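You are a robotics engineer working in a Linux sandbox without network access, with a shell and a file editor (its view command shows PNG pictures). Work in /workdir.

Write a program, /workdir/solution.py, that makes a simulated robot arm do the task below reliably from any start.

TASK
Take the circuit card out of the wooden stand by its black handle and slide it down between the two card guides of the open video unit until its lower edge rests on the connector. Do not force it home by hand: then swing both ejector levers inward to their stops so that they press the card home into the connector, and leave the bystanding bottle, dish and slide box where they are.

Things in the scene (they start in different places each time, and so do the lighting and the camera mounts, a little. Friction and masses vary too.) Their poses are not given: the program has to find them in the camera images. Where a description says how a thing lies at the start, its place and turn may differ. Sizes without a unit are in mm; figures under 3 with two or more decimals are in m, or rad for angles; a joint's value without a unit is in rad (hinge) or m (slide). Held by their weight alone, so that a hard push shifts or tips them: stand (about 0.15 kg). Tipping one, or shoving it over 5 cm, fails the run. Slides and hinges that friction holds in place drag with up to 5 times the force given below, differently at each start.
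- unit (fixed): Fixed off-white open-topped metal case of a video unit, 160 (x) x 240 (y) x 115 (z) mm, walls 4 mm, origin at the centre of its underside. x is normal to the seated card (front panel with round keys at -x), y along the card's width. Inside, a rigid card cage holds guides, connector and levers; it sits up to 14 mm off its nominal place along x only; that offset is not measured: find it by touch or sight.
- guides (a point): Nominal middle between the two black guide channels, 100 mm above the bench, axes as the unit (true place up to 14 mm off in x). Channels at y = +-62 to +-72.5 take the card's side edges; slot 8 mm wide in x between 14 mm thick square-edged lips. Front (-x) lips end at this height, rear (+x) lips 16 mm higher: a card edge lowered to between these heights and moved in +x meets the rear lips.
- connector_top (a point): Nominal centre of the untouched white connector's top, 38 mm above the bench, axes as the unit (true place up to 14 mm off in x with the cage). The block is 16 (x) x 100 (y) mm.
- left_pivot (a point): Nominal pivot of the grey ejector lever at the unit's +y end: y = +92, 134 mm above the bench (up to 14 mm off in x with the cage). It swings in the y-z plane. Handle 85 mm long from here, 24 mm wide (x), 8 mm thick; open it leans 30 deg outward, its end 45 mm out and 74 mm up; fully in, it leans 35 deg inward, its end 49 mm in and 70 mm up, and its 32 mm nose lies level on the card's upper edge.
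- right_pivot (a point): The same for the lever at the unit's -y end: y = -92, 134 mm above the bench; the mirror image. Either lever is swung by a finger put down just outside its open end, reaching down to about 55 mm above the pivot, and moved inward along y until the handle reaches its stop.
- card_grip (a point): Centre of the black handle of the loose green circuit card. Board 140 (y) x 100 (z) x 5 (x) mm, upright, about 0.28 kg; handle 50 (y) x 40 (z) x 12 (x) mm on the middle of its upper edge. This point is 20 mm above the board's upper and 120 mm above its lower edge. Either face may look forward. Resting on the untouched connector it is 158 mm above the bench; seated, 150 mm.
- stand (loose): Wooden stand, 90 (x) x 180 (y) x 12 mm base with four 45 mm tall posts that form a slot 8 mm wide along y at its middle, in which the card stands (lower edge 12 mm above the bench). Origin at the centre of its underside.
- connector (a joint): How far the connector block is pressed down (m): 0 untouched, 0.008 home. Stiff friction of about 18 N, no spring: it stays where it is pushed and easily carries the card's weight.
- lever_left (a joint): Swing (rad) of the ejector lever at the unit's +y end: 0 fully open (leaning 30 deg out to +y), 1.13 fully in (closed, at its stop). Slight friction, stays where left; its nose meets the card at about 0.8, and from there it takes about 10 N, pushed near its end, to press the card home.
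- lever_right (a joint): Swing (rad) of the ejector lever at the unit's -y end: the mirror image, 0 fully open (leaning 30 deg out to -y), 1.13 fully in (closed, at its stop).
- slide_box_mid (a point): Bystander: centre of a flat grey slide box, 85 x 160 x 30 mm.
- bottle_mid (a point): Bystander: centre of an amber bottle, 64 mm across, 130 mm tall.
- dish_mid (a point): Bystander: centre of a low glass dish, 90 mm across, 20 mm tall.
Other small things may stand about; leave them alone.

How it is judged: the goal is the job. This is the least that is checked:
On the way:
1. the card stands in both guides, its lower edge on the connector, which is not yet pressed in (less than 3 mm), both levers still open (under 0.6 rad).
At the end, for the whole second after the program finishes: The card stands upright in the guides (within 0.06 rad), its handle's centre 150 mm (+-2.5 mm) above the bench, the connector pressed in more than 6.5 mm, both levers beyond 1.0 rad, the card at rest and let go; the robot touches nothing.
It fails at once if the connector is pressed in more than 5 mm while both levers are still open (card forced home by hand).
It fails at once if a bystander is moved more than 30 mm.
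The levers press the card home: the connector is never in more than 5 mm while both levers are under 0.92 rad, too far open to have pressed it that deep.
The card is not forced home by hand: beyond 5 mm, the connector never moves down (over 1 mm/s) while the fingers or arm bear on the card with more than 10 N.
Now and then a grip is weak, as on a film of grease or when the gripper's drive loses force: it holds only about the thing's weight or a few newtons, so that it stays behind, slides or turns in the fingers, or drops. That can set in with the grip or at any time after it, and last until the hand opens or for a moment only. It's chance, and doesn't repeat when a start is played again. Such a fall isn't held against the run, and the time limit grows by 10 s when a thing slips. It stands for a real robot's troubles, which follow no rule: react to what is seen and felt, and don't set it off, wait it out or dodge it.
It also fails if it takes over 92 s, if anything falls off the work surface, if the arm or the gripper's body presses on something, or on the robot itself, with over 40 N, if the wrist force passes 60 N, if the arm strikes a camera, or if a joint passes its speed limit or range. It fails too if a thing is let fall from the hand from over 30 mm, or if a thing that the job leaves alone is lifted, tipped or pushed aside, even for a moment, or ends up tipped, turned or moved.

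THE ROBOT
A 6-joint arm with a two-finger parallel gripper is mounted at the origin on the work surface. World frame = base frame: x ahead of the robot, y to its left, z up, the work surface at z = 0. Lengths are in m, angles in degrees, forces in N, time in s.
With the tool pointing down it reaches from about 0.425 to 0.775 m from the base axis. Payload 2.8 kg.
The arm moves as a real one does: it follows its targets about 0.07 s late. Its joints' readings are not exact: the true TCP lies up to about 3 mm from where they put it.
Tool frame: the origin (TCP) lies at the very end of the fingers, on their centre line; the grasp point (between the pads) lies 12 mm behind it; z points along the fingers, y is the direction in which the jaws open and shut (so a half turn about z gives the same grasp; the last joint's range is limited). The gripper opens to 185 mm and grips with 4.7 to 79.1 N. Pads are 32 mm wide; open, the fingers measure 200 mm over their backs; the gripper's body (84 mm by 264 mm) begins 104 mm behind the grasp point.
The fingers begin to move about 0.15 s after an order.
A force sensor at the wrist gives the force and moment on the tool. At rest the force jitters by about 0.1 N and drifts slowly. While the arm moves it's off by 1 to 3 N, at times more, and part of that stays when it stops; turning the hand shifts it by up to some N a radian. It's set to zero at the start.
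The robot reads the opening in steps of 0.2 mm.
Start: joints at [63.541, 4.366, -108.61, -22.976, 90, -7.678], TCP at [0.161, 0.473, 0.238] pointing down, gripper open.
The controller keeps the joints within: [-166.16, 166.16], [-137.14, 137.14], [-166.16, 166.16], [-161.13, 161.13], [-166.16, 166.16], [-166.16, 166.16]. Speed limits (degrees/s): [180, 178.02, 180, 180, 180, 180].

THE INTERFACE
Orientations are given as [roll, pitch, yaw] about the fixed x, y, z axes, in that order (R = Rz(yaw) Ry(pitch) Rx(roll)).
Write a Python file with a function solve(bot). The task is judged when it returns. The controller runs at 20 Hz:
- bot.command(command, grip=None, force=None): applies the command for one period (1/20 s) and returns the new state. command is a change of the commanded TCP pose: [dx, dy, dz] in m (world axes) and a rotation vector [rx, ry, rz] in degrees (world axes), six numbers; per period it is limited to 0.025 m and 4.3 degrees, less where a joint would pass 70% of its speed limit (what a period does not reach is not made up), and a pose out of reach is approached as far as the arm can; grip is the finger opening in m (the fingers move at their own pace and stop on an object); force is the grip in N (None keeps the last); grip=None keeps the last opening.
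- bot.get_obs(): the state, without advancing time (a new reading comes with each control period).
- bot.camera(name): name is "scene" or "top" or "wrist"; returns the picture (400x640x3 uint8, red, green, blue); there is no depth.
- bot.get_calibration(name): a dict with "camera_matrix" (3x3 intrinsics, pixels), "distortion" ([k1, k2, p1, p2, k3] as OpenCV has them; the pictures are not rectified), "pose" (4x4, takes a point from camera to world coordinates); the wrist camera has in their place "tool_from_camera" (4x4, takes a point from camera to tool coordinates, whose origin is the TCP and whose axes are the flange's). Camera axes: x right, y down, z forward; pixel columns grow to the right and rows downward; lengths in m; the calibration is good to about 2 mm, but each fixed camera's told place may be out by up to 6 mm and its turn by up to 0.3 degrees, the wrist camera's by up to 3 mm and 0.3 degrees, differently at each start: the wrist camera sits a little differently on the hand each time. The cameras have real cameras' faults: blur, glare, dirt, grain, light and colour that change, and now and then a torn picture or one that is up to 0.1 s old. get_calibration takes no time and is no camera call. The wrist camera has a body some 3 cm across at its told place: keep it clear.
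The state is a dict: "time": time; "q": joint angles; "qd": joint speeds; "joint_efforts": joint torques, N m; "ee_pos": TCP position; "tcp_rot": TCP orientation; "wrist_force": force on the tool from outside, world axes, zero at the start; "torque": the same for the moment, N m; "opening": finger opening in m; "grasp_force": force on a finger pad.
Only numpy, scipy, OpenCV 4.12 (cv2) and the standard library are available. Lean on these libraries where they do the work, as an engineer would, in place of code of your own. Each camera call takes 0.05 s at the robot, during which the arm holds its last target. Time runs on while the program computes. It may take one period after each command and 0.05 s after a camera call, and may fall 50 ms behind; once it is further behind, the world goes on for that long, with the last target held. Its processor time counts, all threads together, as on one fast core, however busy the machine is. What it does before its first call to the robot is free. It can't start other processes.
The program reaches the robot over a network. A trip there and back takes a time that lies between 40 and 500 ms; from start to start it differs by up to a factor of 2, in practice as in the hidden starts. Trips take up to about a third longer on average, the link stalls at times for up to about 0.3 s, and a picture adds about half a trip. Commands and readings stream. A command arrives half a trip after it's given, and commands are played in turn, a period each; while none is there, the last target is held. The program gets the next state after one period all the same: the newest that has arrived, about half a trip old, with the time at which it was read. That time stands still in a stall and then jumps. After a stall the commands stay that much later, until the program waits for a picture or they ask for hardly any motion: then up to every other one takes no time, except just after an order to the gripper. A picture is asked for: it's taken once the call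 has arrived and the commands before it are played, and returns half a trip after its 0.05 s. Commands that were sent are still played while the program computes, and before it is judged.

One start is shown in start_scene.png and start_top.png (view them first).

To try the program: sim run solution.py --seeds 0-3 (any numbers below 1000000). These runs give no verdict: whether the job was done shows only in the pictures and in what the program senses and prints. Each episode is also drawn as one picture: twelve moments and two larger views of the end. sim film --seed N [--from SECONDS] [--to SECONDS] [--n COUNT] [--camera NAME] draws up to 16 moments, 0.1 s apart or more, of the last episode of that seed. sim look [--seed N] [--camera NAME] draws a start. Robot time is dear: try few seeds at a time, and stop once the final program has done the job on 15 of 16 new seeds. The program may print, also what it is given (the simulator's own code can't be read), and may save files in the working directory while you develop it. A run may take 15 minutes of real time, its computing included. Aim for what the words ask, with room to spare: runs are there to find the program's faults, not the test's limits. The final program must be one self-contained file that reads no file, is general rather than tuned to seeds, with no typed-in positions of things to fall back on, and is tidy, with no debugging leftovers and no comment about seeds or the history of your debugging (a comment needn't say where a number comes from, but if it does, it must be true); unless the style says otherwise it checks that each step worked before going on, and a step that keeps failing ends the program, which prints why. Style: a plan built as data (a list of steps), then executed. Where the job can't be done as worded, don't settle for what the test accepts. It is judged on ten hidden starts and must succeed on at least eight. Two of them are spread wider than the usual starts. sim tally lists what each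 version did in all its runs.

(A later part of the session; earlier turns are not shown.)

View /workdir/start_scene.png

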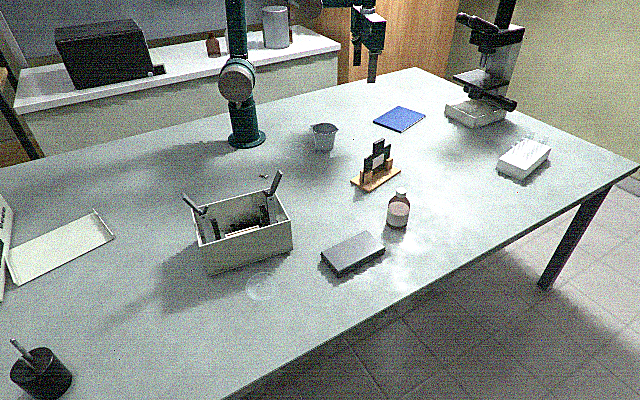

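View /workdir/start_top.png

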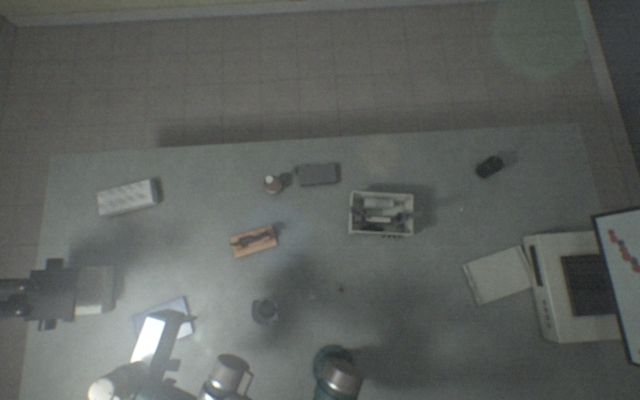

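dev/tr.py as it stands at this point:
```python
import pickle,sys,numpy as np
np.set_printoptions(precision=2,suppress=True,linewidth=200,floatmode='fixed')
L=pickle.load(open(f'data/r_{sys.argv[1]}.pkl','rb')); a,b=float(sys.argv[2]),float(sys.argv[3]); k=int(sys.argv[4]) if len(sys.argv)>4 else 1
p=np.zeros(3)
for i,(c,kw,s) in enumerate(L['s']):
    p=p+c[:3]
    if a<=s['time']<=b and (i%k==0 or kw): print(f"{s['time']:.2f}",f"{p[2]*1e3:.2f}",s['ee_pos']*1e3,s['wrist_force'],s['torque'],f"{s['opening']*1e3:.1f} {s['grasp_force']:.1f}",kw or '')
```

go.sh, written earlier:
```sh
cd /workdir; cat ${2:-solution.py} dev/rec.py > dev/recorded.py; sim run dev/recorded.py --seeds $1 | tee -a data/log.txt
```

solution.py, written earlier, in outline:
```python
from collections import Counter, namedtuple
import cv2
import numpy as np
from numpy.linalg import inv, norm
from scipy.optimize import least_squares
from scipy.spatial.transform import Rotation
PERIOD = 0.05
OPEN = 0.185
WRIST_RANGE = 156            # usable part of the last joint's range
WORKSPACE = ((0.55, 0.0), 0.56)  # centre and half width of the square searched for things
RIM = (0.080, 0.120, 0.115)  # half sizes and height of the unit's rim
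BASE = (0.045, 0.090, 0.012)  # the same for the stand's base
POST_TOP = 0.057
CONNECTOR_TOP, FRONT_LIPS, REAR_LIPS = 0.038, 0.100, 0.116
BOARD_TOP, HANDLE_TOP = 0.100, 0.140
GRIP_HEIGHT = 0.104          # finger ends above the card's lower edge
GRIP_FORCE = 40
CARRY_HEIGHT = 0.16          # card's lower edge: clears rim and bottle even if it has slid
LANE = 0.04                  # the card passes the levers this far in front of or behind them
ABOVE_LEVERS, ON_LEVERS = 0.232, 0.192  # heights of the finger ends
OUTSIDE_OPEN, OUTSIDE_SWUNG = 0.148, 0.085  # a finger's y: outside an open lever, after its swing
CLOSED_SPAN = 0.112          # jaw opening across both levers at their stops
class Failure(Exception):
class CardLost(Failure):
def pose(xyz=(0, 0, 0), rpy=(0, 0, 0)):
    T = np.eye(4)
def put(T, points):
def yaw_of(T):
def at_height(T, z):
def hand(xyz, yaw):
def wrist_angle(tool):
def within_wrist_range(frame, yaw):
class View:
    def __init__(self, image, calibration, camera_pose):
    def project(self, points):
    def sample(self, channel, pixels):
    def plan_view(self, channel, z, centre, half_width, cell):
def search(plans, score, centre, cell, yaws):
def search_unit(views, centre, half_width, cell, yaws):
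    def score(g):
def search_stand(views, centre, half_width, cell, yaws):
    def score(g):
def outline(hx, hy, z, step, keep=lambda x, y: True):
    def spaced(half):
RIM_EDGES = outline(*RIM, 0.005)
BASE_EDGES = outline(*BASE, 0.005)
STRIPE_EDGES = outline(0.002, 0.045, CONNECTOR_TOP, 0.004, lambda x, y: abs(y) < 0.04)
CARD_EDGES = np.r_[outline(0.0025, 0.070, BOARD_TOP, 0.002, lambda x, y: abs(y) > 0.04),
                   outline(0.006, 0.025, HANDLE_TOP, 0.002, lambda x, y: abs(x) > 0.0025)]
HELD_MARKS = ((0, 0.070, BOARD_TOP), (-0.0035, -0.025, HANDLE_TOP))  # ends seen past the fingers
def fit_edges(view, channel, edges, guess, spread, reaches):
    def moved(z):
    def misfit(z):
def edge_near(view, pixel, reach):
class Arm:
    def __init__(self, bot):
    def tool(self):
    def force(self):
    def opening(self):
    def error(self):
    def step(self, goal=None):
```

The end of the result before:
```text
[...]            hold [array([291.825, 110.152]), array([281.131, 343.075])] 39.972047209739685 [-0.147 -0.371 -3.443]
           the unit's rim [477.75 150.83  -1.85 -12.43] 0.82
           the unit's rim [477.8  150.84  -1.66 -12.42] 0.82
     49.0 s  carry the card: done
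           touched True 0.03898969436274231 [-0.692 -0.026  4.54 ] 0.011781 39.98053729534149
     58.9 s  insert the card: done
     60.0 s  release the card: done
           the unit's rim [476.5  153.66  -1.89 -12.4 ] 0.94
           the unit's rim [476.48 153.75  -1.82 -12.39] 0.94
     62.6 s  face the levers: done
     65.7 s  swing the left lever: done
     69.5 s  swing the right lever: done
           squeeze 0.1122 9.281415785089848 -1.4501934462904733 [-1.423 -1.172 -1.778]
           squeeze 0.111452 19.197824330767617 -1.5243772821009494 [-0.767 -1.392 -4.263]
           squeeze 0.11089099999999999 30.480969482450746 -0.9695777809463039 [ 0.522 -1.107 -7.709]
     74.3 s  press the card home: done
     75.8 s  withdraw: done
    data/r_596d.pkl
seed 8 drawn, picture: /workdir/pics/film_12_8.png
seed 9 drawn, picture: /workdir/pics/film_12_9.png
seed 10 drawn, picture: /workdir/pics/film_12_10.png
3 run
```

```bash
cd /workdir; python3 dev/tr.py c36c 9.0 11.4 2; echo; python3 dev/tr.py 5aab 46.8 57.2 4; cat > dev/pk.py <<'E'
import pickle,sys,numpy as np
for r in sys.argv[1:]:
    L=pickle.load(open(f'data/r_{r}.pkl','rb')); t=np.array([s['time'] for _,_,s in L['s']]); F=np.array([s['wrist_force'] for _,_,s in L['s']]); n=np.linalg.norm(F,axis=1)
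    out=[]
    for k in np.argsort(-n):
        if all(abs(t[k]-a)>1.5 for a,_ in out): out.append((round(float(t[k]),1),np.round(F[k],1).tolist()))
        if len(out)==4: break
    print(r,out,'stalls',np.round(t[1:][np.diff(t)>.2],1))
E
python3 dev/pk.py 5aab 596d c36c
```

```text
9.06 -122.07 [603.57 115.62 116.18] [-0.17  0.18 -0.43] [-0.01  0.01 -0.01] 45.1 0.0 
9.16 -122.07 [603.62 115.32 116.15] [ 0.11  0.27 -0.06] [-0.01  0.01  0.00] 45.1 0.0 
9.26 -122.07 [603.66 115.13 116.15] [ 0.04  0.08 -0.05] [-0.00  0.01  0.01] 45.1 0.0 {'grip': 0, 'force': 40}
9.36 -122.07 [603.68 115.02 116.14] [-0.03  0.18 -0.23] [-0.02 -0.00 -0.00] 45.1 0.0 
9.46 -122.07 [603.68 114.97 116.14] [-0.18  0.14 -0.05] [-0.02  0.01  0.00] 39.8 0.0 
9.56 -122.07 [603.68 114.95 116.14] [-0.07  0.04  0.08] [-0.01  0.03  0.01] 23.2 0.0 
9.66 -122.07 [603.69 114.95 116.14] [-0.27 -0.10  0.21] [-0.05  0.03 -0.00] 11.8 40.0 
9.76 -122.07 [603.69 114.93 116.13] [-0.14 -0.08  0.06] [-0.05  0.02  0.00] 11.8 40.0 
9.86 -122.07 [603.69 114.95 116.13] [ 0.09 -0.05 -0.11] [-0.02 -0.02 -0.01] 12.0 12.0 
10.30 -120.20 [603.69 114.94 116.14] [ 0.02 -0.08 -0.08] [-0.03 -0.02 -0.01] 12.0 9.8 
10.40 -115.76 [603.40 114.93 116.15] [ 0.92  0.07 -0.77] [-0.00 -0.22 -0.01] 12.0 9.8 
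10.50 -111.51 [602.71 114.87 118.63] [-0.24  0.03 -2.04] [-0.01 -0.07 -0.01] 12.0 9.8 
10.60 -110.07 [603.54 114.95 124.75] [-0.40  0.17 -0.75] [ 0.00  0.10 -0.00] 12.0 9.8 
10.70 -110.07 [604.40 115.01 128.49] [-0.22  0.11 -0.59] [0.00 0.10 0.00] 12.0 9.8 
10.80 -110.07 [604.32 115.01 128.67] [ 0.12  0.29 -0.36] [ 0.04 -0.03 -0.00] 12.0 9.8 
11.23 -110.07 [604.33 115.01 128.68] [-0.01  0.15 -0.22] [ 0.03 -0.02 -0.02] 12.0 9.8 
11.33 -110.07 [604.31 115.01 128.67] [0.19 0.23 0.59] [ 0.06 -0.04 -0.01] 12.0 9.8 

47.00 24.38 [427.16 343.72 263.96] [ 1.28 -0.26 -2.86] [-0.02  0.00  0.03] 11.8 40.0 
47.20 21.36 [420.54 340.84 259.87] [ 2.01 -0.59 -2.68] [-0.03 -0.06  0.03] 11.8 40.0 
47.40 17.70 [405.42 338.97 257.60] [ 1.05  0.30 -2.81] [-0.02  0.01  0.01] 11.8 40.0 
47.60 15.42 [391.98 337.40 254.77] [ 0.56 -0.00 -3.12] [-0.02  0.04  0.03] 11.8 40.0 
47.80 13.07 [387.62 336.92 253.69] [ 1.02 -0.26 -3.00] [-0.00 -0.01  0.02] 11.8 40.0 
48.00 -0.35 [388.55 337.53 249.33] [ 1.27 -0.63 -1.74] [-0.02  0.01  0.02] 11.8 40.0 
48.20 -11.99 [387.35 336.74 231.13] [ 0.67 -0.51 -3.45] [-0.02  0.01  0.02] 11.8 40.0 
48.40 -12.78 [387.32 336.86 224.82] [ 1.05 -0.28 -2.36] [-0.03 -0.01  0.02] 11.8 40.0 
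48.60 -12.20 [387.41 336.92 224.89] [ 0.89 -0.25 -2.99] [-0.01 -0.00  0.02] 11.8 40.0 
48.80 -12.20 [387.41 336.92 224.89] [ 1.01 -0.36 -2.88] [-0.02 -0.01  0.03] 11.8 40.0 
49.00 -11.62 [388.40 337.57 226.51] [ 1.40 -0.52 -2.61] [-0.01 -0.02  0.03] 11.8 40.0 
49.20 -12.62 [388.29 337.51 226.57] [ 1.08 -0.16 -2.97] [-0.01  0.00  0.01] 11.8 40.0 
49.40 -13.97 [389.01 337.91 226.88] [ 1.35  0.11 -2.48] [-0.03 -0.02  0.00] 11.8 40.0 
49.60 -14.10 [389.28 337.44 225.92] [ 0.99 -0.16 -2.94] [-0.03  0.01  0.00] 11.8 40.0 
49.80 -15.87 [389.00 337.06 224.00] [ 1.10 -0.27 -2.41] [-0.02 -0.00  0.02] 11.8 40.0 
50.00 -18.34 [388.87 336.93 221.48] [ 1.19 -0.37 -2.79] [-0.02  0.00  0.02] 11.8 40.0 
50.20 -21.04 [388.82 336.93 218.79] [ 0.84 -0.59 -2.51] [-0.02 -0.00  0.02] 11.8 40.0 
50.40 -23.77 [388.82 336.92 216.08] [ 1.11 -0.16 -2.62] [-0.01 -0.01  0.02] 11.8 40.0 
50.60 -26.49 [388.80 336.92 213.35] [ 1.16 -0.36 -2.63] [-0.02  0.01  0.02] 11.8 40.0 
50.80 -29.21 [388.81 336.91 210.65] [ 1.05 -0.31 -2.78] [-0.01  0.01  0.02] 11.8 40.0 
51.00 -31.92 [388.81 336.91 207.93] [ 0.92 -0.44 -3.03] [-0.03  0.00  0.03] 11.8 40.0 
51.20 -34.64 [388.83 336.90 205.23] [ 1.10 -0.28 -2.92] [-0.01  0.01  0.02] 11.8 40.0 
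51.40 -37.36 [388.82 336.92 202.53] [ 1.12  0.01 -2.60] [-0.02  0.00  0.02] 11.8 40.0 
51.60 -39.62 [388.89 336.80 199.81] [ 1.02 -0.46 -3.01] [-0.01 -0.00  0.03] 11.8 40.0 
51.80 -43.08 [388.93 336.82 196.87] [ 1.24 -0.65 -3.10] [-0.02 -0.03  0.02] 11.8 40.0 
52.00 -46.56 [388.94 336.83 193.51] [ 1.05 -0.16 -2.91] [-0.02 -0.01  0.03] 11.8 40.0 
52.20 -49.99 [388.92 336.83 190.13] [ 1.10 -0.39 -3.00] [-0.00 -0.01  0.01] 11.8 40.0 
52.40 -53.40 [388.92 336.82 186.76] [ 0.99  0.03 -2.68] [-0.02  0.01  0.02] 11.8 40.0 
52.60 -56.80 [388.90 336.81 183.38] [ 1.14 -0.35 -2.78] [-0.00 -0.00  0.01] 11.8 40.0 
52.80 -60.19 [388.90 336.80 180.00] [ 1.32  0.17 -2.50] [-0.00 -0.00  0.01] 11.8 40.0 
53.00 -63.57 [388.89 336.81 176.63] [ 1.40 -0.26 -2.53] [-0.01 -0.00  0.02] 11.8 40.0 
53.20 -66.95 [388.88 336.80 173.25] [ 1.32 -0.37 -3.26] [-0.02 -0.00  0.01] 11.8 40.0 
53.40 -70.33 [388.87 336.80 169.86] [ 1.22 -0.34 -2.72] [-0.02 -0.01  0.02] 11.8 40.0 
53.60 -73.69 [388.86 336.79 166.49] [ 0.94 -0.22 -2.48] [-0.02  0.01  0.00] 11.8 40.0 
53.80 -77.06 [388.88 336.79 163.12] [ 1.08 -0.65 -2.92] [-0.02 -0.01  0.03] 11.8 40.0 
54.00 -80.45 [388.87 336.80 159.74] [ 0.93 -0.44 -2.79] [-0.02 -0.01  0.01] 11.8 40.0 
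54.20 -83.83 [388.87 336.80 156.37] [ 1.52 -0.48 -2.74] [-0.03  0.02  0.04] 11.8 40.0 
54.40 -87.23 [388.87 336.79 152.98] [ 0.97 -0.14 -2.88] [-0.02  0.03  0.03] 11.8 40.0 
54.60 -89.62 [388.86 336.79 149.60] [ 0.94 -0.47 -2.90] [-0.02  0.03  0.03] 11.8 40.0 
54.80 -90.22 [388.88 336.79 148.61] [ 0.79 -0.45 -2.62] [-0.09  0.13  0.05] 11.8 40.0 
55.00 -90.72 [388.86 336.81 148.13] [ 0.41 -0.60 -2.42] [-0.06  0.18  0.05] 11.8 40.0 
55.20 -91.25 [388.87 336.81 147.55] [ 0.38 -0.50 -2.48] [-0.07  0.20  0.05] 11.8 40.0 
55.40 -91.83 [388.86 336.80 146.94] [ 0.37 -0.51 -2.52] [-0.06  0.18  0.05] 11.8 40.0 
55.60 -92.45 [388.87 336.80 146.34] [ 0.36 -0.61 -2.43] [-0.05  0.17  0.05] 11.8 40.0 
55.80 -93.05 [388.87 336.81 145.74] [ 0.54 -0.25 -2.59] [-0.04  0.20  0.04] 11.8 40.0 
56.00 -93.65 [388.86 336.81 145.14] [ 0.42 -0.30 -2.53] [-0.04  0.19  0.06] 11.8 40.0 
56.20 -94.25 [388.86 336.80 144.53] [ 0.45 -0.48 -2.43] [-0.05  0.19  0.05] 11.8 40.0 
56.40 -94.86 [388.87 336.80 143.92] [ 0.31 -0.42 -2.37] [-0.06  0.21  0.05] 11.8 40.0 
56.60 -95.47 [388.86 336.80 143.32] [ 0.34 -0.47 -2.45] [-0.04  0.21  0.05] 11.8 40.0 
56.80 -94.27 [388.93 336.84 143.06] [-3.79 -3.79  4.27] [-0.88  1.35  0.05] 11.8 40.0 {'grip': 0.04, 'force': 40}
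57.00 -94.27 [389.00 336.83 143.09] [ 1.43 -0.32 -0.29] [-0.00 -0.01  0.02] 17.0 0.0 
57.20 -94.27 [388.68 336.26 142.64] [ 1.20 -0.67  0.08] [-0.01  0.01  0.03] 39.3 0.0 
5aab [(38.1, [-3.9, 1.8, 20.0]), (20.7, [-2.8, 1.4, 13.6]), (62.4, [-3.8, 9.5, 8.5]), (70.7, [1.3, 11.0, -6.0])] stalls [ 2.9  5.7  9.1 12.8 15.2 22.9 26.1 29.9 32.3 40.3 43.1 46.9 60.3]
596d [(39.9, [-2.1, 0.7, 13.5]), (22.4, [-2.9, 1.8, 12.1]), (73.7, [1.6, -1.0, -8.9]), (32.9, [1.5, 4.8, -3.9])] stalls [ 3.6  6.3  9.8 13.6 15.9 24.6 27.5 31.3 33.7 42.1 45.3 49.  62.6]
c36c [(30.1, [-3.8, -0.6, 11.0]), (76.7, [1.0, -1.7, -11.0]), (46.4, [-2.9, -0.6, 10.8]), (71.8, [-1.1, -7.9, 5.7])] stalls [ 4.6  6.8 10.2 11.2 15.1 18.6 22.5 24.6 32.3 34.9 39.  41.4 48.6 51.3
 55.3 65.9]
```

```bash
cd /workdir; python3 dev/tr.py 5aab 61.4 63.2 1; python3 - <<'E'
import pickle,glob,numpy as np
np.set_printoptions(precision=2,suppress=True,linewidth=200)
for f in sorted(glob.glob('data/r_*.pkl')):
    L=pickle.load(open(f,'rb')); C=np.array([c for c,_,_ in L['s']]); P=np.array([s['ee_pos'] for _,_,s in L['s']])
    cmd=L['im'][0][2]['ee_pos']+np.cumsum(C[:,:3],0)
    k=np.flatnonzero((P[:,2]<.19)&(P[:,2]>.155)&(C[:,2]<-2e-4)&(C[:,2]>-.0021)&(abs(C[:,0])<1e-9))
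    if len(k): print(f,np.median((P-cmd)[k],0)*1e3,np.array(L['s'][k[-1]][2]['tcp_rot']),L['im'][0][2]['ee_pos']*1e3)
E
```

```text
61.42 -26.12 [377.10 392.99 218.86] [-0.49  2.04  0.67] [-0.00  0.00 -0.02] 184.6 0.0 
61.48 -29.05 [377.19 392.79 215.70] [-0.60  1.57  0.16] [-0.01 -0.00 -0.03] 184.6 0.0 
61.52 -31.88 [377.30 392.61 212.59] [-0.45  2.09  0.10] [-0.02 -0.01 -0.01] 184.6 0.0 
61.58 -34.57 [377.40 392.45 209.54] [-0.80  1.95 -0.49] [-0.02 -0.02 -0.04] 184.6 0.0 
61.62 -37.06 [377.47 392.34 206.61] [-1.08  1.55 -0.20] [-0.01 -0.02 -0.02] 184.6 0.0 
61.67 -39.29 [377.51 392.25 203.84] [-0.72  1.62 -0.16] [-0.00 -0.01 -0.03] 184.6 0.0 
61.73 -41.21 [377.54 392.17 201.27] [-0.56  1.80 -0.47] [-0.02  0.00 -0.02] 184.6 0.0 
61.77 -42.78 [377.56 392.12 198.99] [-1.13  1.65  0.10] [-0.01 -0.00 -0.01] 184.6 0.0 
61.83 -43.97 [377.58 392.09 197.02] [-0.41  1.94 -0.02] [ 0.00 -0.01 -0.02] 184.6 0.0 
61.88 -44.76 [377.58 392.07 195.43] [-0.92  1.75 -0.49] [-0.01 -0.01 -0.01] 184.6 0.0 
61.92 -45.12 [377.60 392.07 194.23] [-0.81  1.34 -0.40] [-0.01 -0.00 -0.03] 184.6 0.0 
61.98 -45.14 [377.59 392.06 193.42] [-0.74  1.86 -0.26] [-0.02 -0.00 -0.02] 184.6 0.0 
62.02 -45.14 [377.62 392.08 193.07] [-0.89  1.88 -0.15] [-0.01  0.01 -0.01] 184.6 0.0 {'grip': 0.059000000000000025, 'force': 12}
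62.08 -45.14 [377.69 392.14 193.11] [-0.70  1.86 -0.01] [-0.01 -0.02 -0.03] 184.6 0.0 
62.12 -45.14 [377.72 392.16 193.13] [-0.69  1.71  0.11] [-0.01 -0.02 -0.03] 184.6 0.0 
62.17 -45.14 [377.72 392.15 193.12] [-0.53  1.78 -0.09] [-0.00 -0.00 -0.02] 184.4 0.0 
62.23 -45.14 [377.71 392.15 193.12] [-0.61  1.79 -0.15] [-0.02 -0.00 -0.03] 179.3 0.0 
62.27 -45.14 [377.72 392.15 193.12] [-0.77  1.80 -0.02] [-0.01 -0.01 -0.02] 171.5 0.0 
62.33 -45.14 [377.71 392.16 193.12] [-0.72  1.71 -0.22] [-0.01 -0.01 -0.04] 162.7 0.0 
62.38 -45.14 [377.74 392.82 193.59] [-3.83  9.47  8.49] [2.30 0.69 0.07] 153.5 3.6 
62.42 -45.14 [377.96 393.35 193.93] [-2.46  7.95  6.64] [ 1.89  0.43 -0.01] 144.2 3.0 
62.48 -45.14 [377.95 393.29 193.88] [-1.65  6.91  4.94] [ 1.55  0.27 -0.03] 134.8 2.5 
62.52 -45.14 [377.95 393.26 193.85] [-1.47  6.25  4.27] [ 1.31  0.22 -0.03] 125.5 2.2 
62.58 -45.14 [377.94 393.24 193.83] [-1.35  5.63  3.11] [ 0.99  0.22 -0.02] 116.1 1.5 
62.62 -45.14 [377.94 393.22 193.82] [-1.07  5.39  3.24] [ 0.97  0.20 -0.02] 106.6 1.7 
62.67 -45.14 [377.94 393.22 193.81] [-1.12  5.13  2.76] [ 0.87  0.12 -0.04] 97.2 1.6 
62.73 -45.14 [377.94 393.21 193.80] [-1.15  5.07  2.75] [ 0.85  0.14 -0.01] 87.9 1.5 
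62.77 -45.14 [377.94 393.24 193.83] [-1.15  5.90  3.30] [ 1.18  0.15 -0.03] 78.4 2.0 
62.83 -45.14 [377.95 393.24 193.84] [-1.23  5.77  4.14] [ 1.08  0.17 -0.03] 69.0 2.0 
62.88 -45.14 [377.93 393.18 193.77] [-0.41  5.37  0.85] [ 0.92 -0.03 -0.05] 62.5 1.8 
62.92 -45.14 [377.92 393.17 193.75] [-0.02  5.70 -0.84] [ 0.92 -0.15 -0.06] 60.2 1.7 
62.98 -45.14 [377.84 393.08 193.66] [1.17 5.61 0.09] [ 0.95 -0.46 -0.09] 59.5 1.7 {'grip': 0.07100000000000002, 'force': 12}
63.02 -45.14 [377.87 392.99 193.64] [1.46 5.46 0.74] [ 0.95 -0.49 -0.10] 59.3 1.7 
63.08 -45.14 [377.86 392.92 193.61] [1.72 5.68 1.51] [ 0.96 -0.55 -0.10] 59.1 1.8 
63.12 -45.14 [377.87 392.82 193.57] [1.12 4.29 2.34] [ 0.50 -0.33 -0.06] 59.3 0.8 
63.17 -45.14 [377.58 392.17 193.06] [-0.77  1.58 -0.20] [-0.06  0.02 -0.03] 64.3 0.0 
data/r_1d8a.pkl [0.19 0.45 4.31] [179.85  -0.12  85.23] [160.74 472.96 237.72]
data/r_3fb6.pkl [0.2  0.37 1.48] [-179.97   -0.14   88.32] [160.75 472.95 237.72]
data/r_43a8.pkl [0.21 0.45 4.08] [179.92  -0.23  82.15] [160.75 472.94 237.71]
data/r_596d.pkl [0.23 0.42 3.12] [179.99  -0.23  77.52] [160.74 472.95 237.7 ]
data/r_5aab.pkl [0.23 0.4  3.35] [179.96  -0.22  99.46] [160.74 472.95 237.71]
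data/r_840f.pkl [0.21 0.43 3.83] [179.99  -0.23 105.14] [160.74 472.94 237.7 ]
data/r_c36c.pkl [0.22 0.46 3.51] [179.97  -0.23  99.03] [160.75 472.94 237.71]
data/r_da11.pkl [0.19 0.37 3.93] [179.95  -0.21  80.05] [160.74 472.96 237.72]
```

```bash
cd /workdir; cat > dev/drop.py <<'E'
def _drop(job):
    arm = job.arm
    import os
    n = 0
    while True:
        try: os.close(os.open(f'data/tick{n}', os.O_CREAT | os.O_EXCL)); break
        except FileExistsError: n += 1
    at = [10, 19, 24, 29, 36, 44][n % 6]; count = [0]; step = arm.step
    def s(goal=None):
        count[0] += 1
        if count[0] == at: arm.order_jaws(0.0135)
        if count[0] == at + 10: arm.order_jaws(0)
        step(goal)
    arm.step = s
    try: carry(job); arm.hold(1)
    except Failure as e: print(e)
    print('drop at', at)
    arm.jaws(OPEN)
    arm.look('scene'); arm.look('top')
    for T in (job.stand, pose((job.stand[:3, 3] + job.unit[:3, 3]) / 2), job.unit):
        arm.move(T @ hand((0, 0, .33), 90)); arm.rest(); arm.look()
PLAN = PLAN[:6] + [Step('drop', _drop)]
E
cat solution.py dev/drop.py > dev/v.py; bash dev/go.sh 11-16 dev/v.py | grep -v '^        \|done$'
```

```text
seed 11: ran (20.62 s, 0.26 s of it while the program computed)
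  peaks (forces smoothed over 0.04 s; joint_speed as a share of its limit): {'wrist_N': 4.35, 'joint_speed': 0.33}
  printed:
    the card fell out of the fingers
    drop at 10
    data/r_ac2f.pkl
seed 12: ran (22.93 s, 0.27 s of it while the program computed)
  peaks (forces smoothed over 0.04 s; joint_speed as a share of its limit): {'wrist_N': 8.33, 'joint_speed': 0.37}
  printed:
    the card fell out of the fingers
    drop at 24
    data/r_c93f.pkl
seed 13: ran (23.05 s, 0.29 s of it while the program computed)
  peaks (forces smoothed over 0.04 s; joint_speed as a share of its limit): {'wrist_N': 4.46, 'joint_speed': 0.44}
  printed:
    the card fell out of the fingers
    drop at 19
    data/r_a717.pkl
seed 14: ran (22.85 s, 0.36 s of it while the program computed)
  peaks (forces smoothed over 0.04 s; joint_speed as a share of its limit): {'wrist_N': 4.42, 'joint_speed': 0.49}
  printed:
    the card fell out of the fingers
    drop at 29
    data/r_3944.pkl
seed 15: ran (20.7 s, 0.37 s of it while the program computed)
  peaks (forces smoothed over 0.04 s; joint_speed as a share of its limit): {'wrist_N': 5.88, 'joint_speed': 0.36}
  printed:
    the card fell out of the fingers
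    drop at 36
    data/r_3039.pkl
seed 16: ran (22.53 s, 0.19 s of it while the program computed)
  peaks (forces smoothed over 0.04 s; joint_speed as a share of its limit): {'wrist_N': 5.42, 'joint_speed': 0.34}
  printed:
    the card fell out of the fingers
    drop at 44
    data/r_0c27.pkl
seed 11 drawn, picture: /workdir/pics/film_18_11.png
seed 12 drawn, picture: /workdir/pics/film_18_12.png
seed 13 drawn, picture: /workdir/pics/film_18_13.png
seed 14 drawn, picture: /workdir/pics/film_18_14.png
seed 15 drawn, picture: /workdir/pics/film_18_15.png
seed 16 drawn, picture: /workdir/pics/film_18_16.png
6 run
```

```bash
cd /workdir; python3 - <<'E'
import pickle,cv2,numpy as np
rows=[]
for r in 'ac2f a717 c93f 3944 3039 0c27'.split():
    L=pickle.load(open(f'data/r_{r}.pkl','rb')); I=[x[1][...,::-1] for x in L['im']]
    rows.append(np.hstack([cv2.resize(I[-5][100:300,170:490],(480,300),interpolation=cv2.INTER_CUBIC)]+[cv2.resize(i,(480,300),interpolation=cv2.INTER_AREA) for i in I[-3:]]))
cv2.imwrite('data/m.png',np.vstack(rows))
E
```

View /workdir/data/m.png

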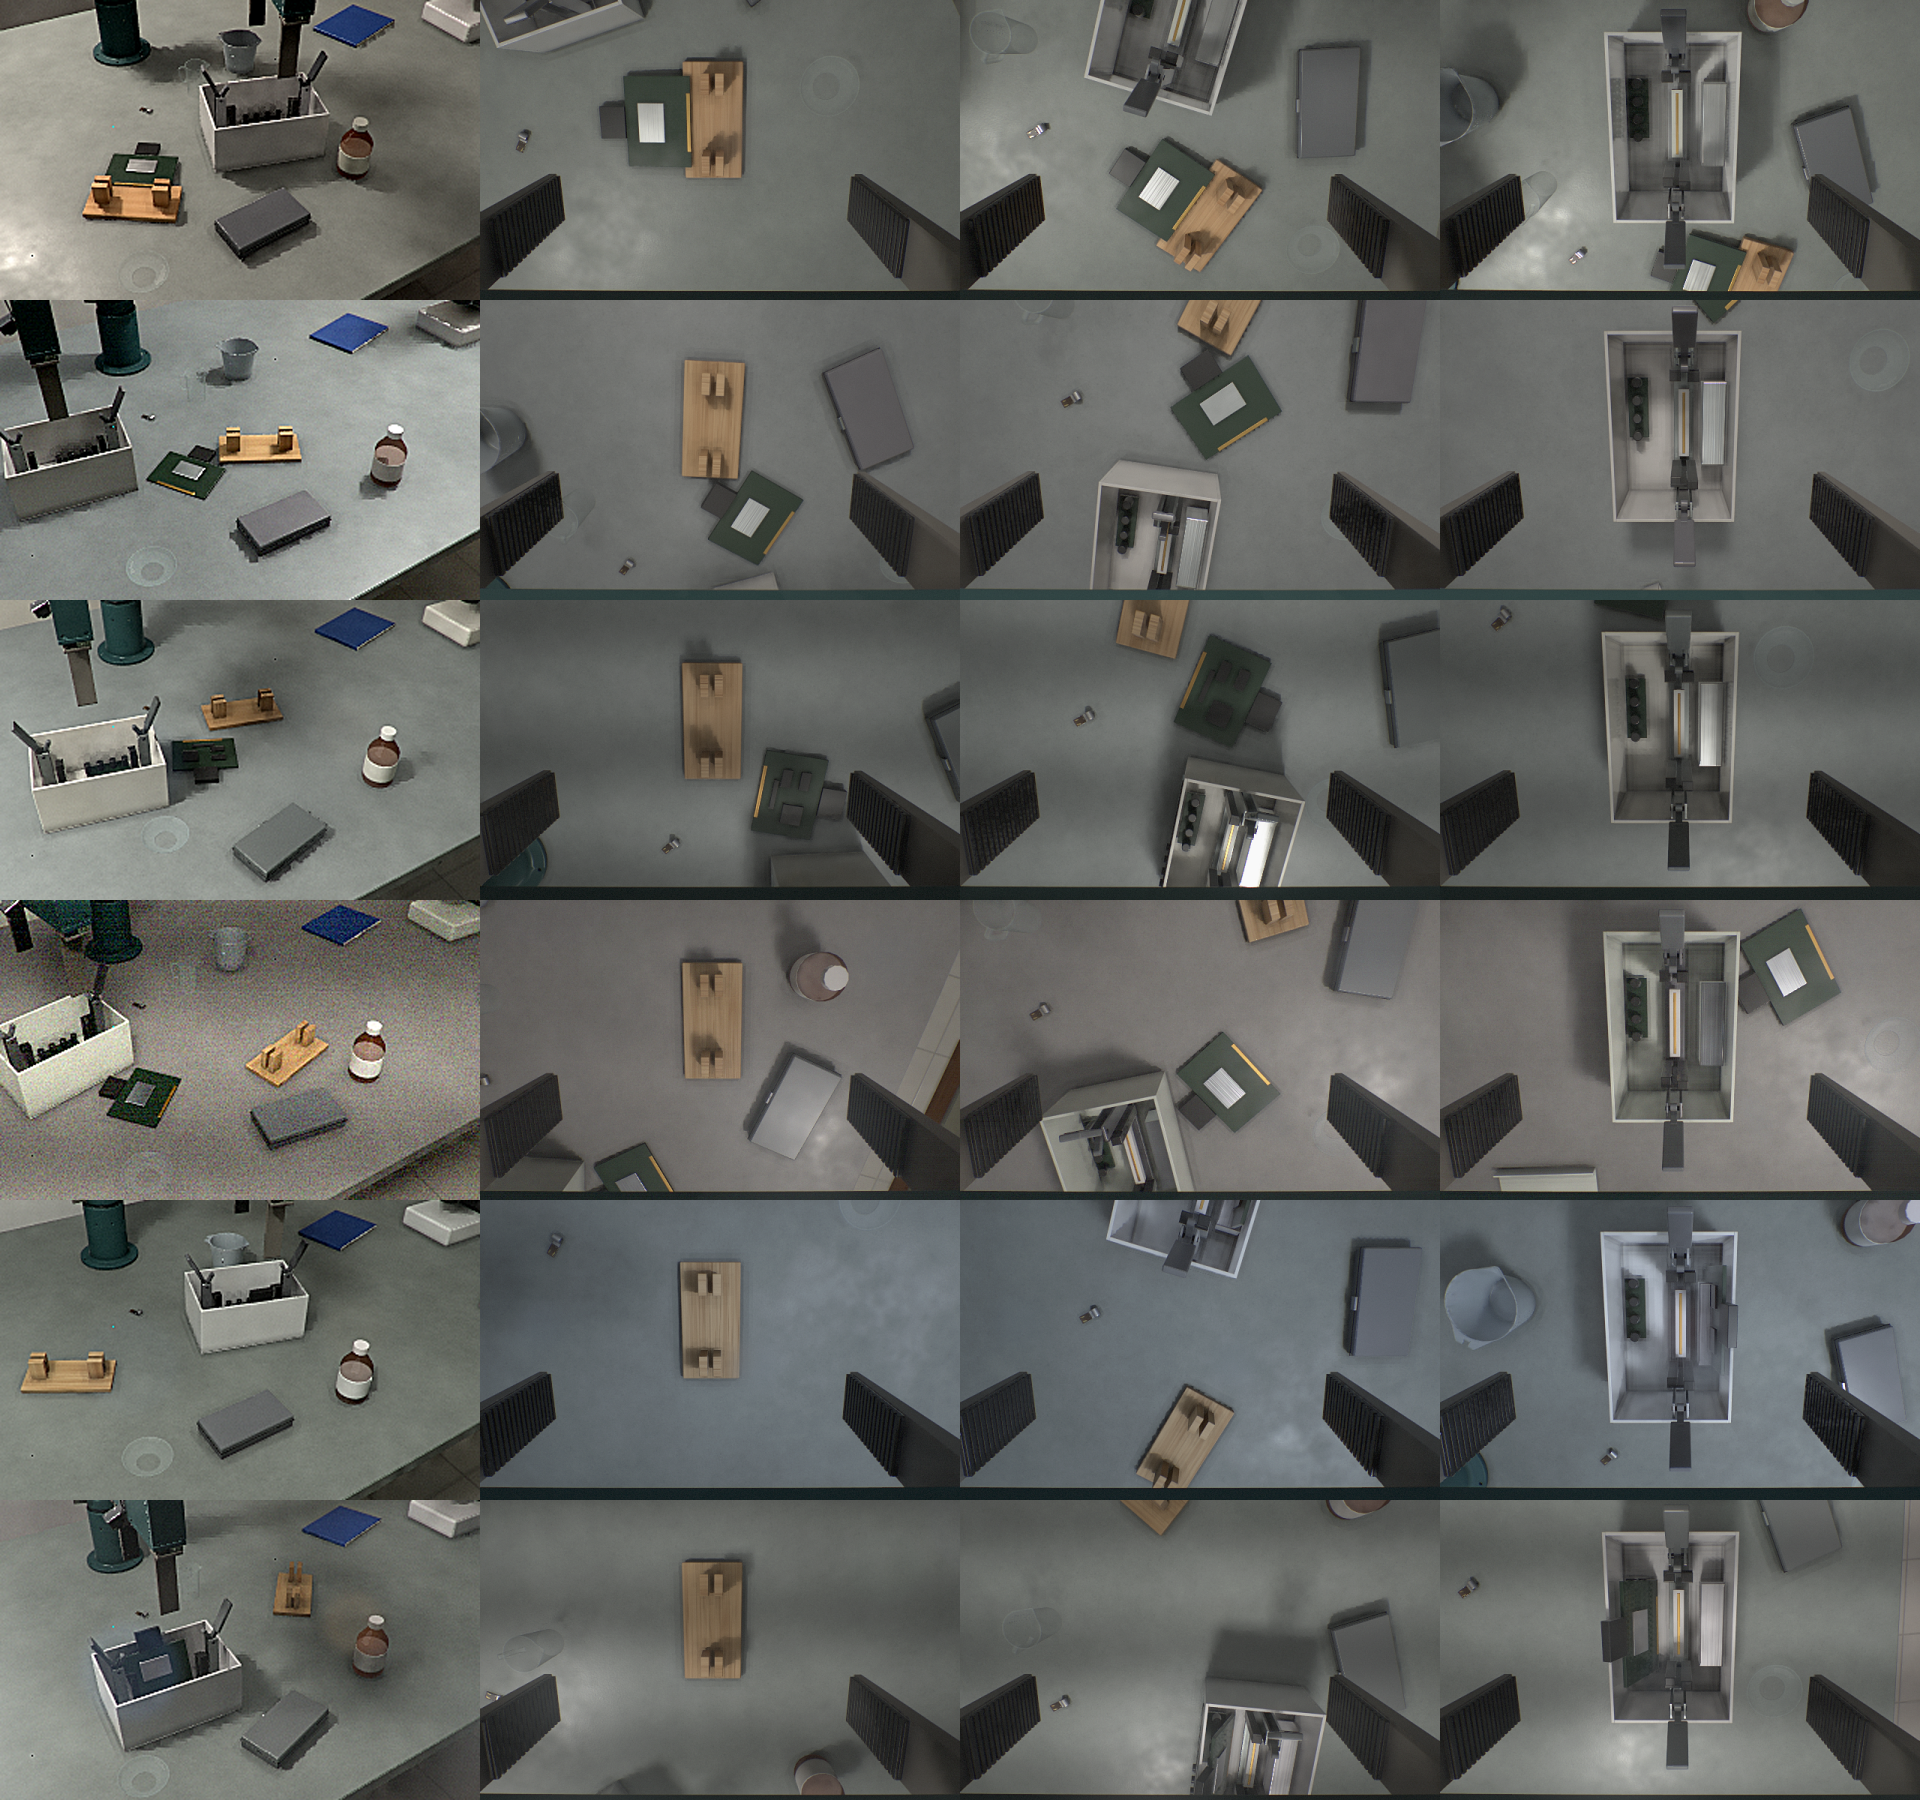

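```bash
cd /workdir; cat > dev/kin.py <<'E'
import pickle,glob,numpy as np,sys
sys.path.insert(0,'.')
from solution import *
np.set_printoptions(precision=3,suppress=True,linewidth=200)
def fk(q,p):
    d1,a2,a3,d4,d5,d6=p
    T=pose((0,0,d1),(0,0,q[0]))@pose(rpy=(0,q[1],0))@pose((0,0,a2),(0,-q[2],0))@pose((0,d4,a3),(0,q[3],0))@pose((0,0,d5),(0,0,S5*(q[4]-90)))
    return T@pose((d6,0,0))@pose(rpy=(0,-90,0))@pose(rpy=(180,0,0))@pose(rpy=(0,0,q[5]))
S=[s for f in glob.glob('data/r_*.pkl') for _,_,s in pickle.load(open(f,'rb'))['s'][::25]]
for S5 in(1,-1):
    r=least_squares(lambda p:np.concatenate([fk(s['q'],p)[:3,3]-s['ee_pos'] for s in S]),[.15,.4,.4,.07,.1,.33]); print(S5,r.x,np.abs(r.fun).max(),fk(S[5]['q'],r.x)[:3,:3].ravel(),pose(rpy=S[5]['tcp_rot'])[:3,:3].ravel())
    p=r.x
def ik(T):
    f=lambda q:np.r_[(fk(q,p)[:3,3]-T[:3,3])*1e3,Rotation.from_matrix(fk(q,p)[:3,:3]@T[:3,:3].T).as_rotvec(degrees=True)]
    r=least_squares(f,[-7,10,-100,-20,90,-7]); return r.x,np.abs(r.fun).max().round(1)
for r in(.42,.5,.58,.66):
    for t in(-45,0,45): print(r,t,*ik(pose((r,0,.185),(0,t,0))@hand((0,0,0),0)))
for r in (.36,.4,.75): print(r,*ik(hand((r,0,.002),0)))
E
python3 dev/kin.py
cat > dev/t6.py <<'E'
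import sys,pickle,time; sys.path.insert(0,'.')
from solution import *
np.set_printoptions(precision=2,suppress=True,linewidth=150)
FLAT=outline(.05,.07,.006,.004,lambda x,y:x<.04 or abs(y)>.03)
def sf(v,centre,hw,cell=.003):
    inner=(2*round(.05/cell)+1,2*round(.07/cell)+1); outer=tuple(n+8 for n in inner)
    def score(g):
        a, b = (cv2.boxFilter(g, -1, size, normalize=False) for size in (inner, outer))
        return a / float(np.prod(inner)) - (b - a) / float(np.prod(outer) - np.prod(inner))
    r,g,b=cv2.split(v.colour); green=(g-(r+b)/2)/(v.bright+.1)
    p=v.plan_view(green,.006,centre,hw,cell); p=np.clip(p-np.median(p),0,.15)
    return search([p],score,centre,cell,range(-90,90,4))[0],green
for r in 'ac2f a717 c93f 3944 3039 0c27'.split():
    L=pickle.load(open(f'data/r_{r}.pkl','rb'))
    for n,im,s,_ in L['im'][-3:]:
        tool=pose(s['ee_pos'],s['tcp_rot']); v=View(im,L['cal']['wrist'],tool@np.array(L['cal']['wrist']['tool_from_camera']))
        t=time.time(); T,green=sf(v,tool[:2,3],.33); o=[]
        for ch in (green,-v.bright):
            T2,sh=fit_edges(v,ch,outline(.05,.07,.006,.004),T,(.006,.006,.004,0,0,3),(6,3,2)); o+=[np.r_[T2[:3,3]*1e3,yaw_of(T2),sh]]
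        w=[v.sample(v.warm,v.project(put(T2,[(sg*.046,y,.006) for y in np.linspace(-.04,.04,9)]))[None]).mean() for sg in(-1,1)]
        inside=v.sample(green,v.project(put(T2,[(x,y,.006) for x in np.linspace(-.035,.035,5) for y in(-.06,-.05,.05,.06)]))[None])
        print(r,*o,np.array(w),np.median(inside)-np.median(green),round(time.time()-t,2))
E
python3 dev/t6.py
```

```text
1 [0.264 0.364 0.278 0.067 0.212 0.28 ] 3.885780586188048e-16 [-0.25   0.968 -0.001  0.968  0.25   0.002  0.002 -0.    -1.   ] [-0.25   0.968 -0.001  0.968  0.25   0.002  0.002 -0.    -1.   ]
-1 [-0.154  0.363  0.278  0.067  0.212 -0.138] 0.010572805815213582 [-0.25   0.968 -0.002  0.968  0.25  -0.001 -0.    -0.003 -1.   ] [-0.25   0.968 -0.001  0.968  0.25   0.002  0.002 -0.    -1.   ]
0.42 -45 [  -7.427   31.646 -110.002  -96.407   84.755   -5.267] 0.0
0.42 0 [  -9.17    -3.599 -129.347  -35.748   90.      -9.17 ] 0.0
0.42 45 [-11.991 -17.748 -98.8    53.316  98.448  -8.541] 0.0
0.5 -45 [ -6.429  40.565 -91.11  -86.494  85.459  -4.555] 0.0
0.5 0 [  -7.693    8.797 -116.053  -34.849   90.      -7.693] 0.0
0.5 45 [ -9.58   -4.848 -89.101  50.344  96.758  -6.806] 0.0
0.58 -45 [ -5.667  51.085 -68.47  -74.414  85.996  -4.014] 0.0
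0.58 0 [  -6.627   20.086 -100.394  -30.48    90.      -6.627] 0.0
0.58 45 [ -7.979   8.045 -75.668  51.008  95.633  -5.661] 0.0
0.66 -45 [ -5.067  66.244 -35.217 -56.349  86.419  -3.588] 0.0
0.66 0 [ -5.821  31.429 -81.828 -23.257  90.     -5.821] 0.0
0.66 45 [ -6.838  21.844 -57.13   55.822  94.83   -4.847] 0.0
0.36 [ -10.716  126.507 -200.709 -237.216   90.     -10.716] 0.0
0.4 [  -9.633   36.211 -150.475  -96.686   90.      -9.633] 0.0
0.75 [ -5.12   59.52  -67.438 -36.958  90.     -5.12 ] 0.0
ac2f [ 493.04 -150.84   -3.95  -34.12    0.78] [ 500.83 -150.     25.36  -34.82    0.68] [0.01 0.59] 0.0720595 0.1
ac2f [ 496.83 -149.88    7.61  -34.43    0.9 ] [ 488.65 -159.68  -16.38  -34.92    0.6 ] [0.01 0.  ] 0.07011032 0.1
ac2f [ 215.79 -150.27    1.9    72.81    0.33] [ 218.92 -149.59   -0.04   73.19    0.29] [-0.06 -0.06] 0.070604965 0.11
a717 [ 475.13 -243.23   -0.48   64.33    0.29] [ 475.87 -241.96   -0.8    63.95    0.29] [-0.16 -0.15] 0.12220067 0.11
a717 [534.04 -66.31  -2.1  -56.68   1.  ] [532.38 -65.84  15.56 -56.81   0.78] [0.01 0.68] 0.109748185 0.11
a717 [ 519.49 -650.18   -0.25   81.15    0.29] [ 519.7  -648.94   -0.59   81.15    0.29] [-0.16 -0.16] 0.1213958 0.09
c93f [ 454.65 -228.15    0.81   75.33    0.25] [ 455.17 -226.01   -0.12   75.46    0.3 ] [-0.06 -0.07] 0.07655635 0.11
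c93f [505.32 -12.51   2.1  -23.58   0.98] [508.15 -19.74 -19.52 -23.44   0.56] [-0.  0.] 0.10208851 0.1
c93f [504.96 -10.94  -7.32 -23.64   0.26] [503.51 -15.69  -2.07 -23.88   0.19] [0.   0.01] 0.0965016 0.08
3944 [ 562.2  -173.61   -0.2   -15.24    0.12] [ 562.45 -172.99    0.34  -11.6     0.07] [ 0.01 -0.04] 0.11200658 0.09
3944 [ 246.43 -420.66   -0.37  -89.85    0.26] [ 251.97 -419.49   -3.17  -89.88    0.31] [-0.07 -0.07] 0.12119686 0.1
3944 [ 425.25 -636.86    7.42  -73.53    0.15] [ 420.77 -646.25   -2.08  -78.07    0.31] [-0.08 -0.09] 0.09933548 0.11
3039 [ 350.86 -619.26   -1.84   60.22    0.33] [ 347.41 -612.12    0.55   60.21    0.29] [-0.13 -0.14] 0.110103175 0.09
3039 [ 654.15 -405.03    6.04   90.06    0.33] [ 663.05 -406.1     0.02   90.12    0.3 ] [-0.12 -0.12] 0.11989318 0.09
3039 [ 469.65 -217.1     4.33   73.75    0.32] [ 464.56 -216.11   -0.5    73.95    0.3 ] [-0.13 -0.14] 0.11182984 0.1
0c27 [780.19 161.95  -1.   -45.21   0.15] [778.79 163.44  -1.   -40.42   0.29] [-0.06 -0.07] 0.04839295 0.1
0c27 [ 760.34 -292.89    0.43   -4.8     0.12] [ 771.91 -292.69    0.43    0.11    0.22] [-0.03 -0.04] 0.043926854 0.1
0c27 [ 701.16 -506.37    0.32   84.11    0.29] [ 701.39 -504.25   -0.35   84.09    0.29] [-0.06 -0.06] 0.039591312 0.09
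```

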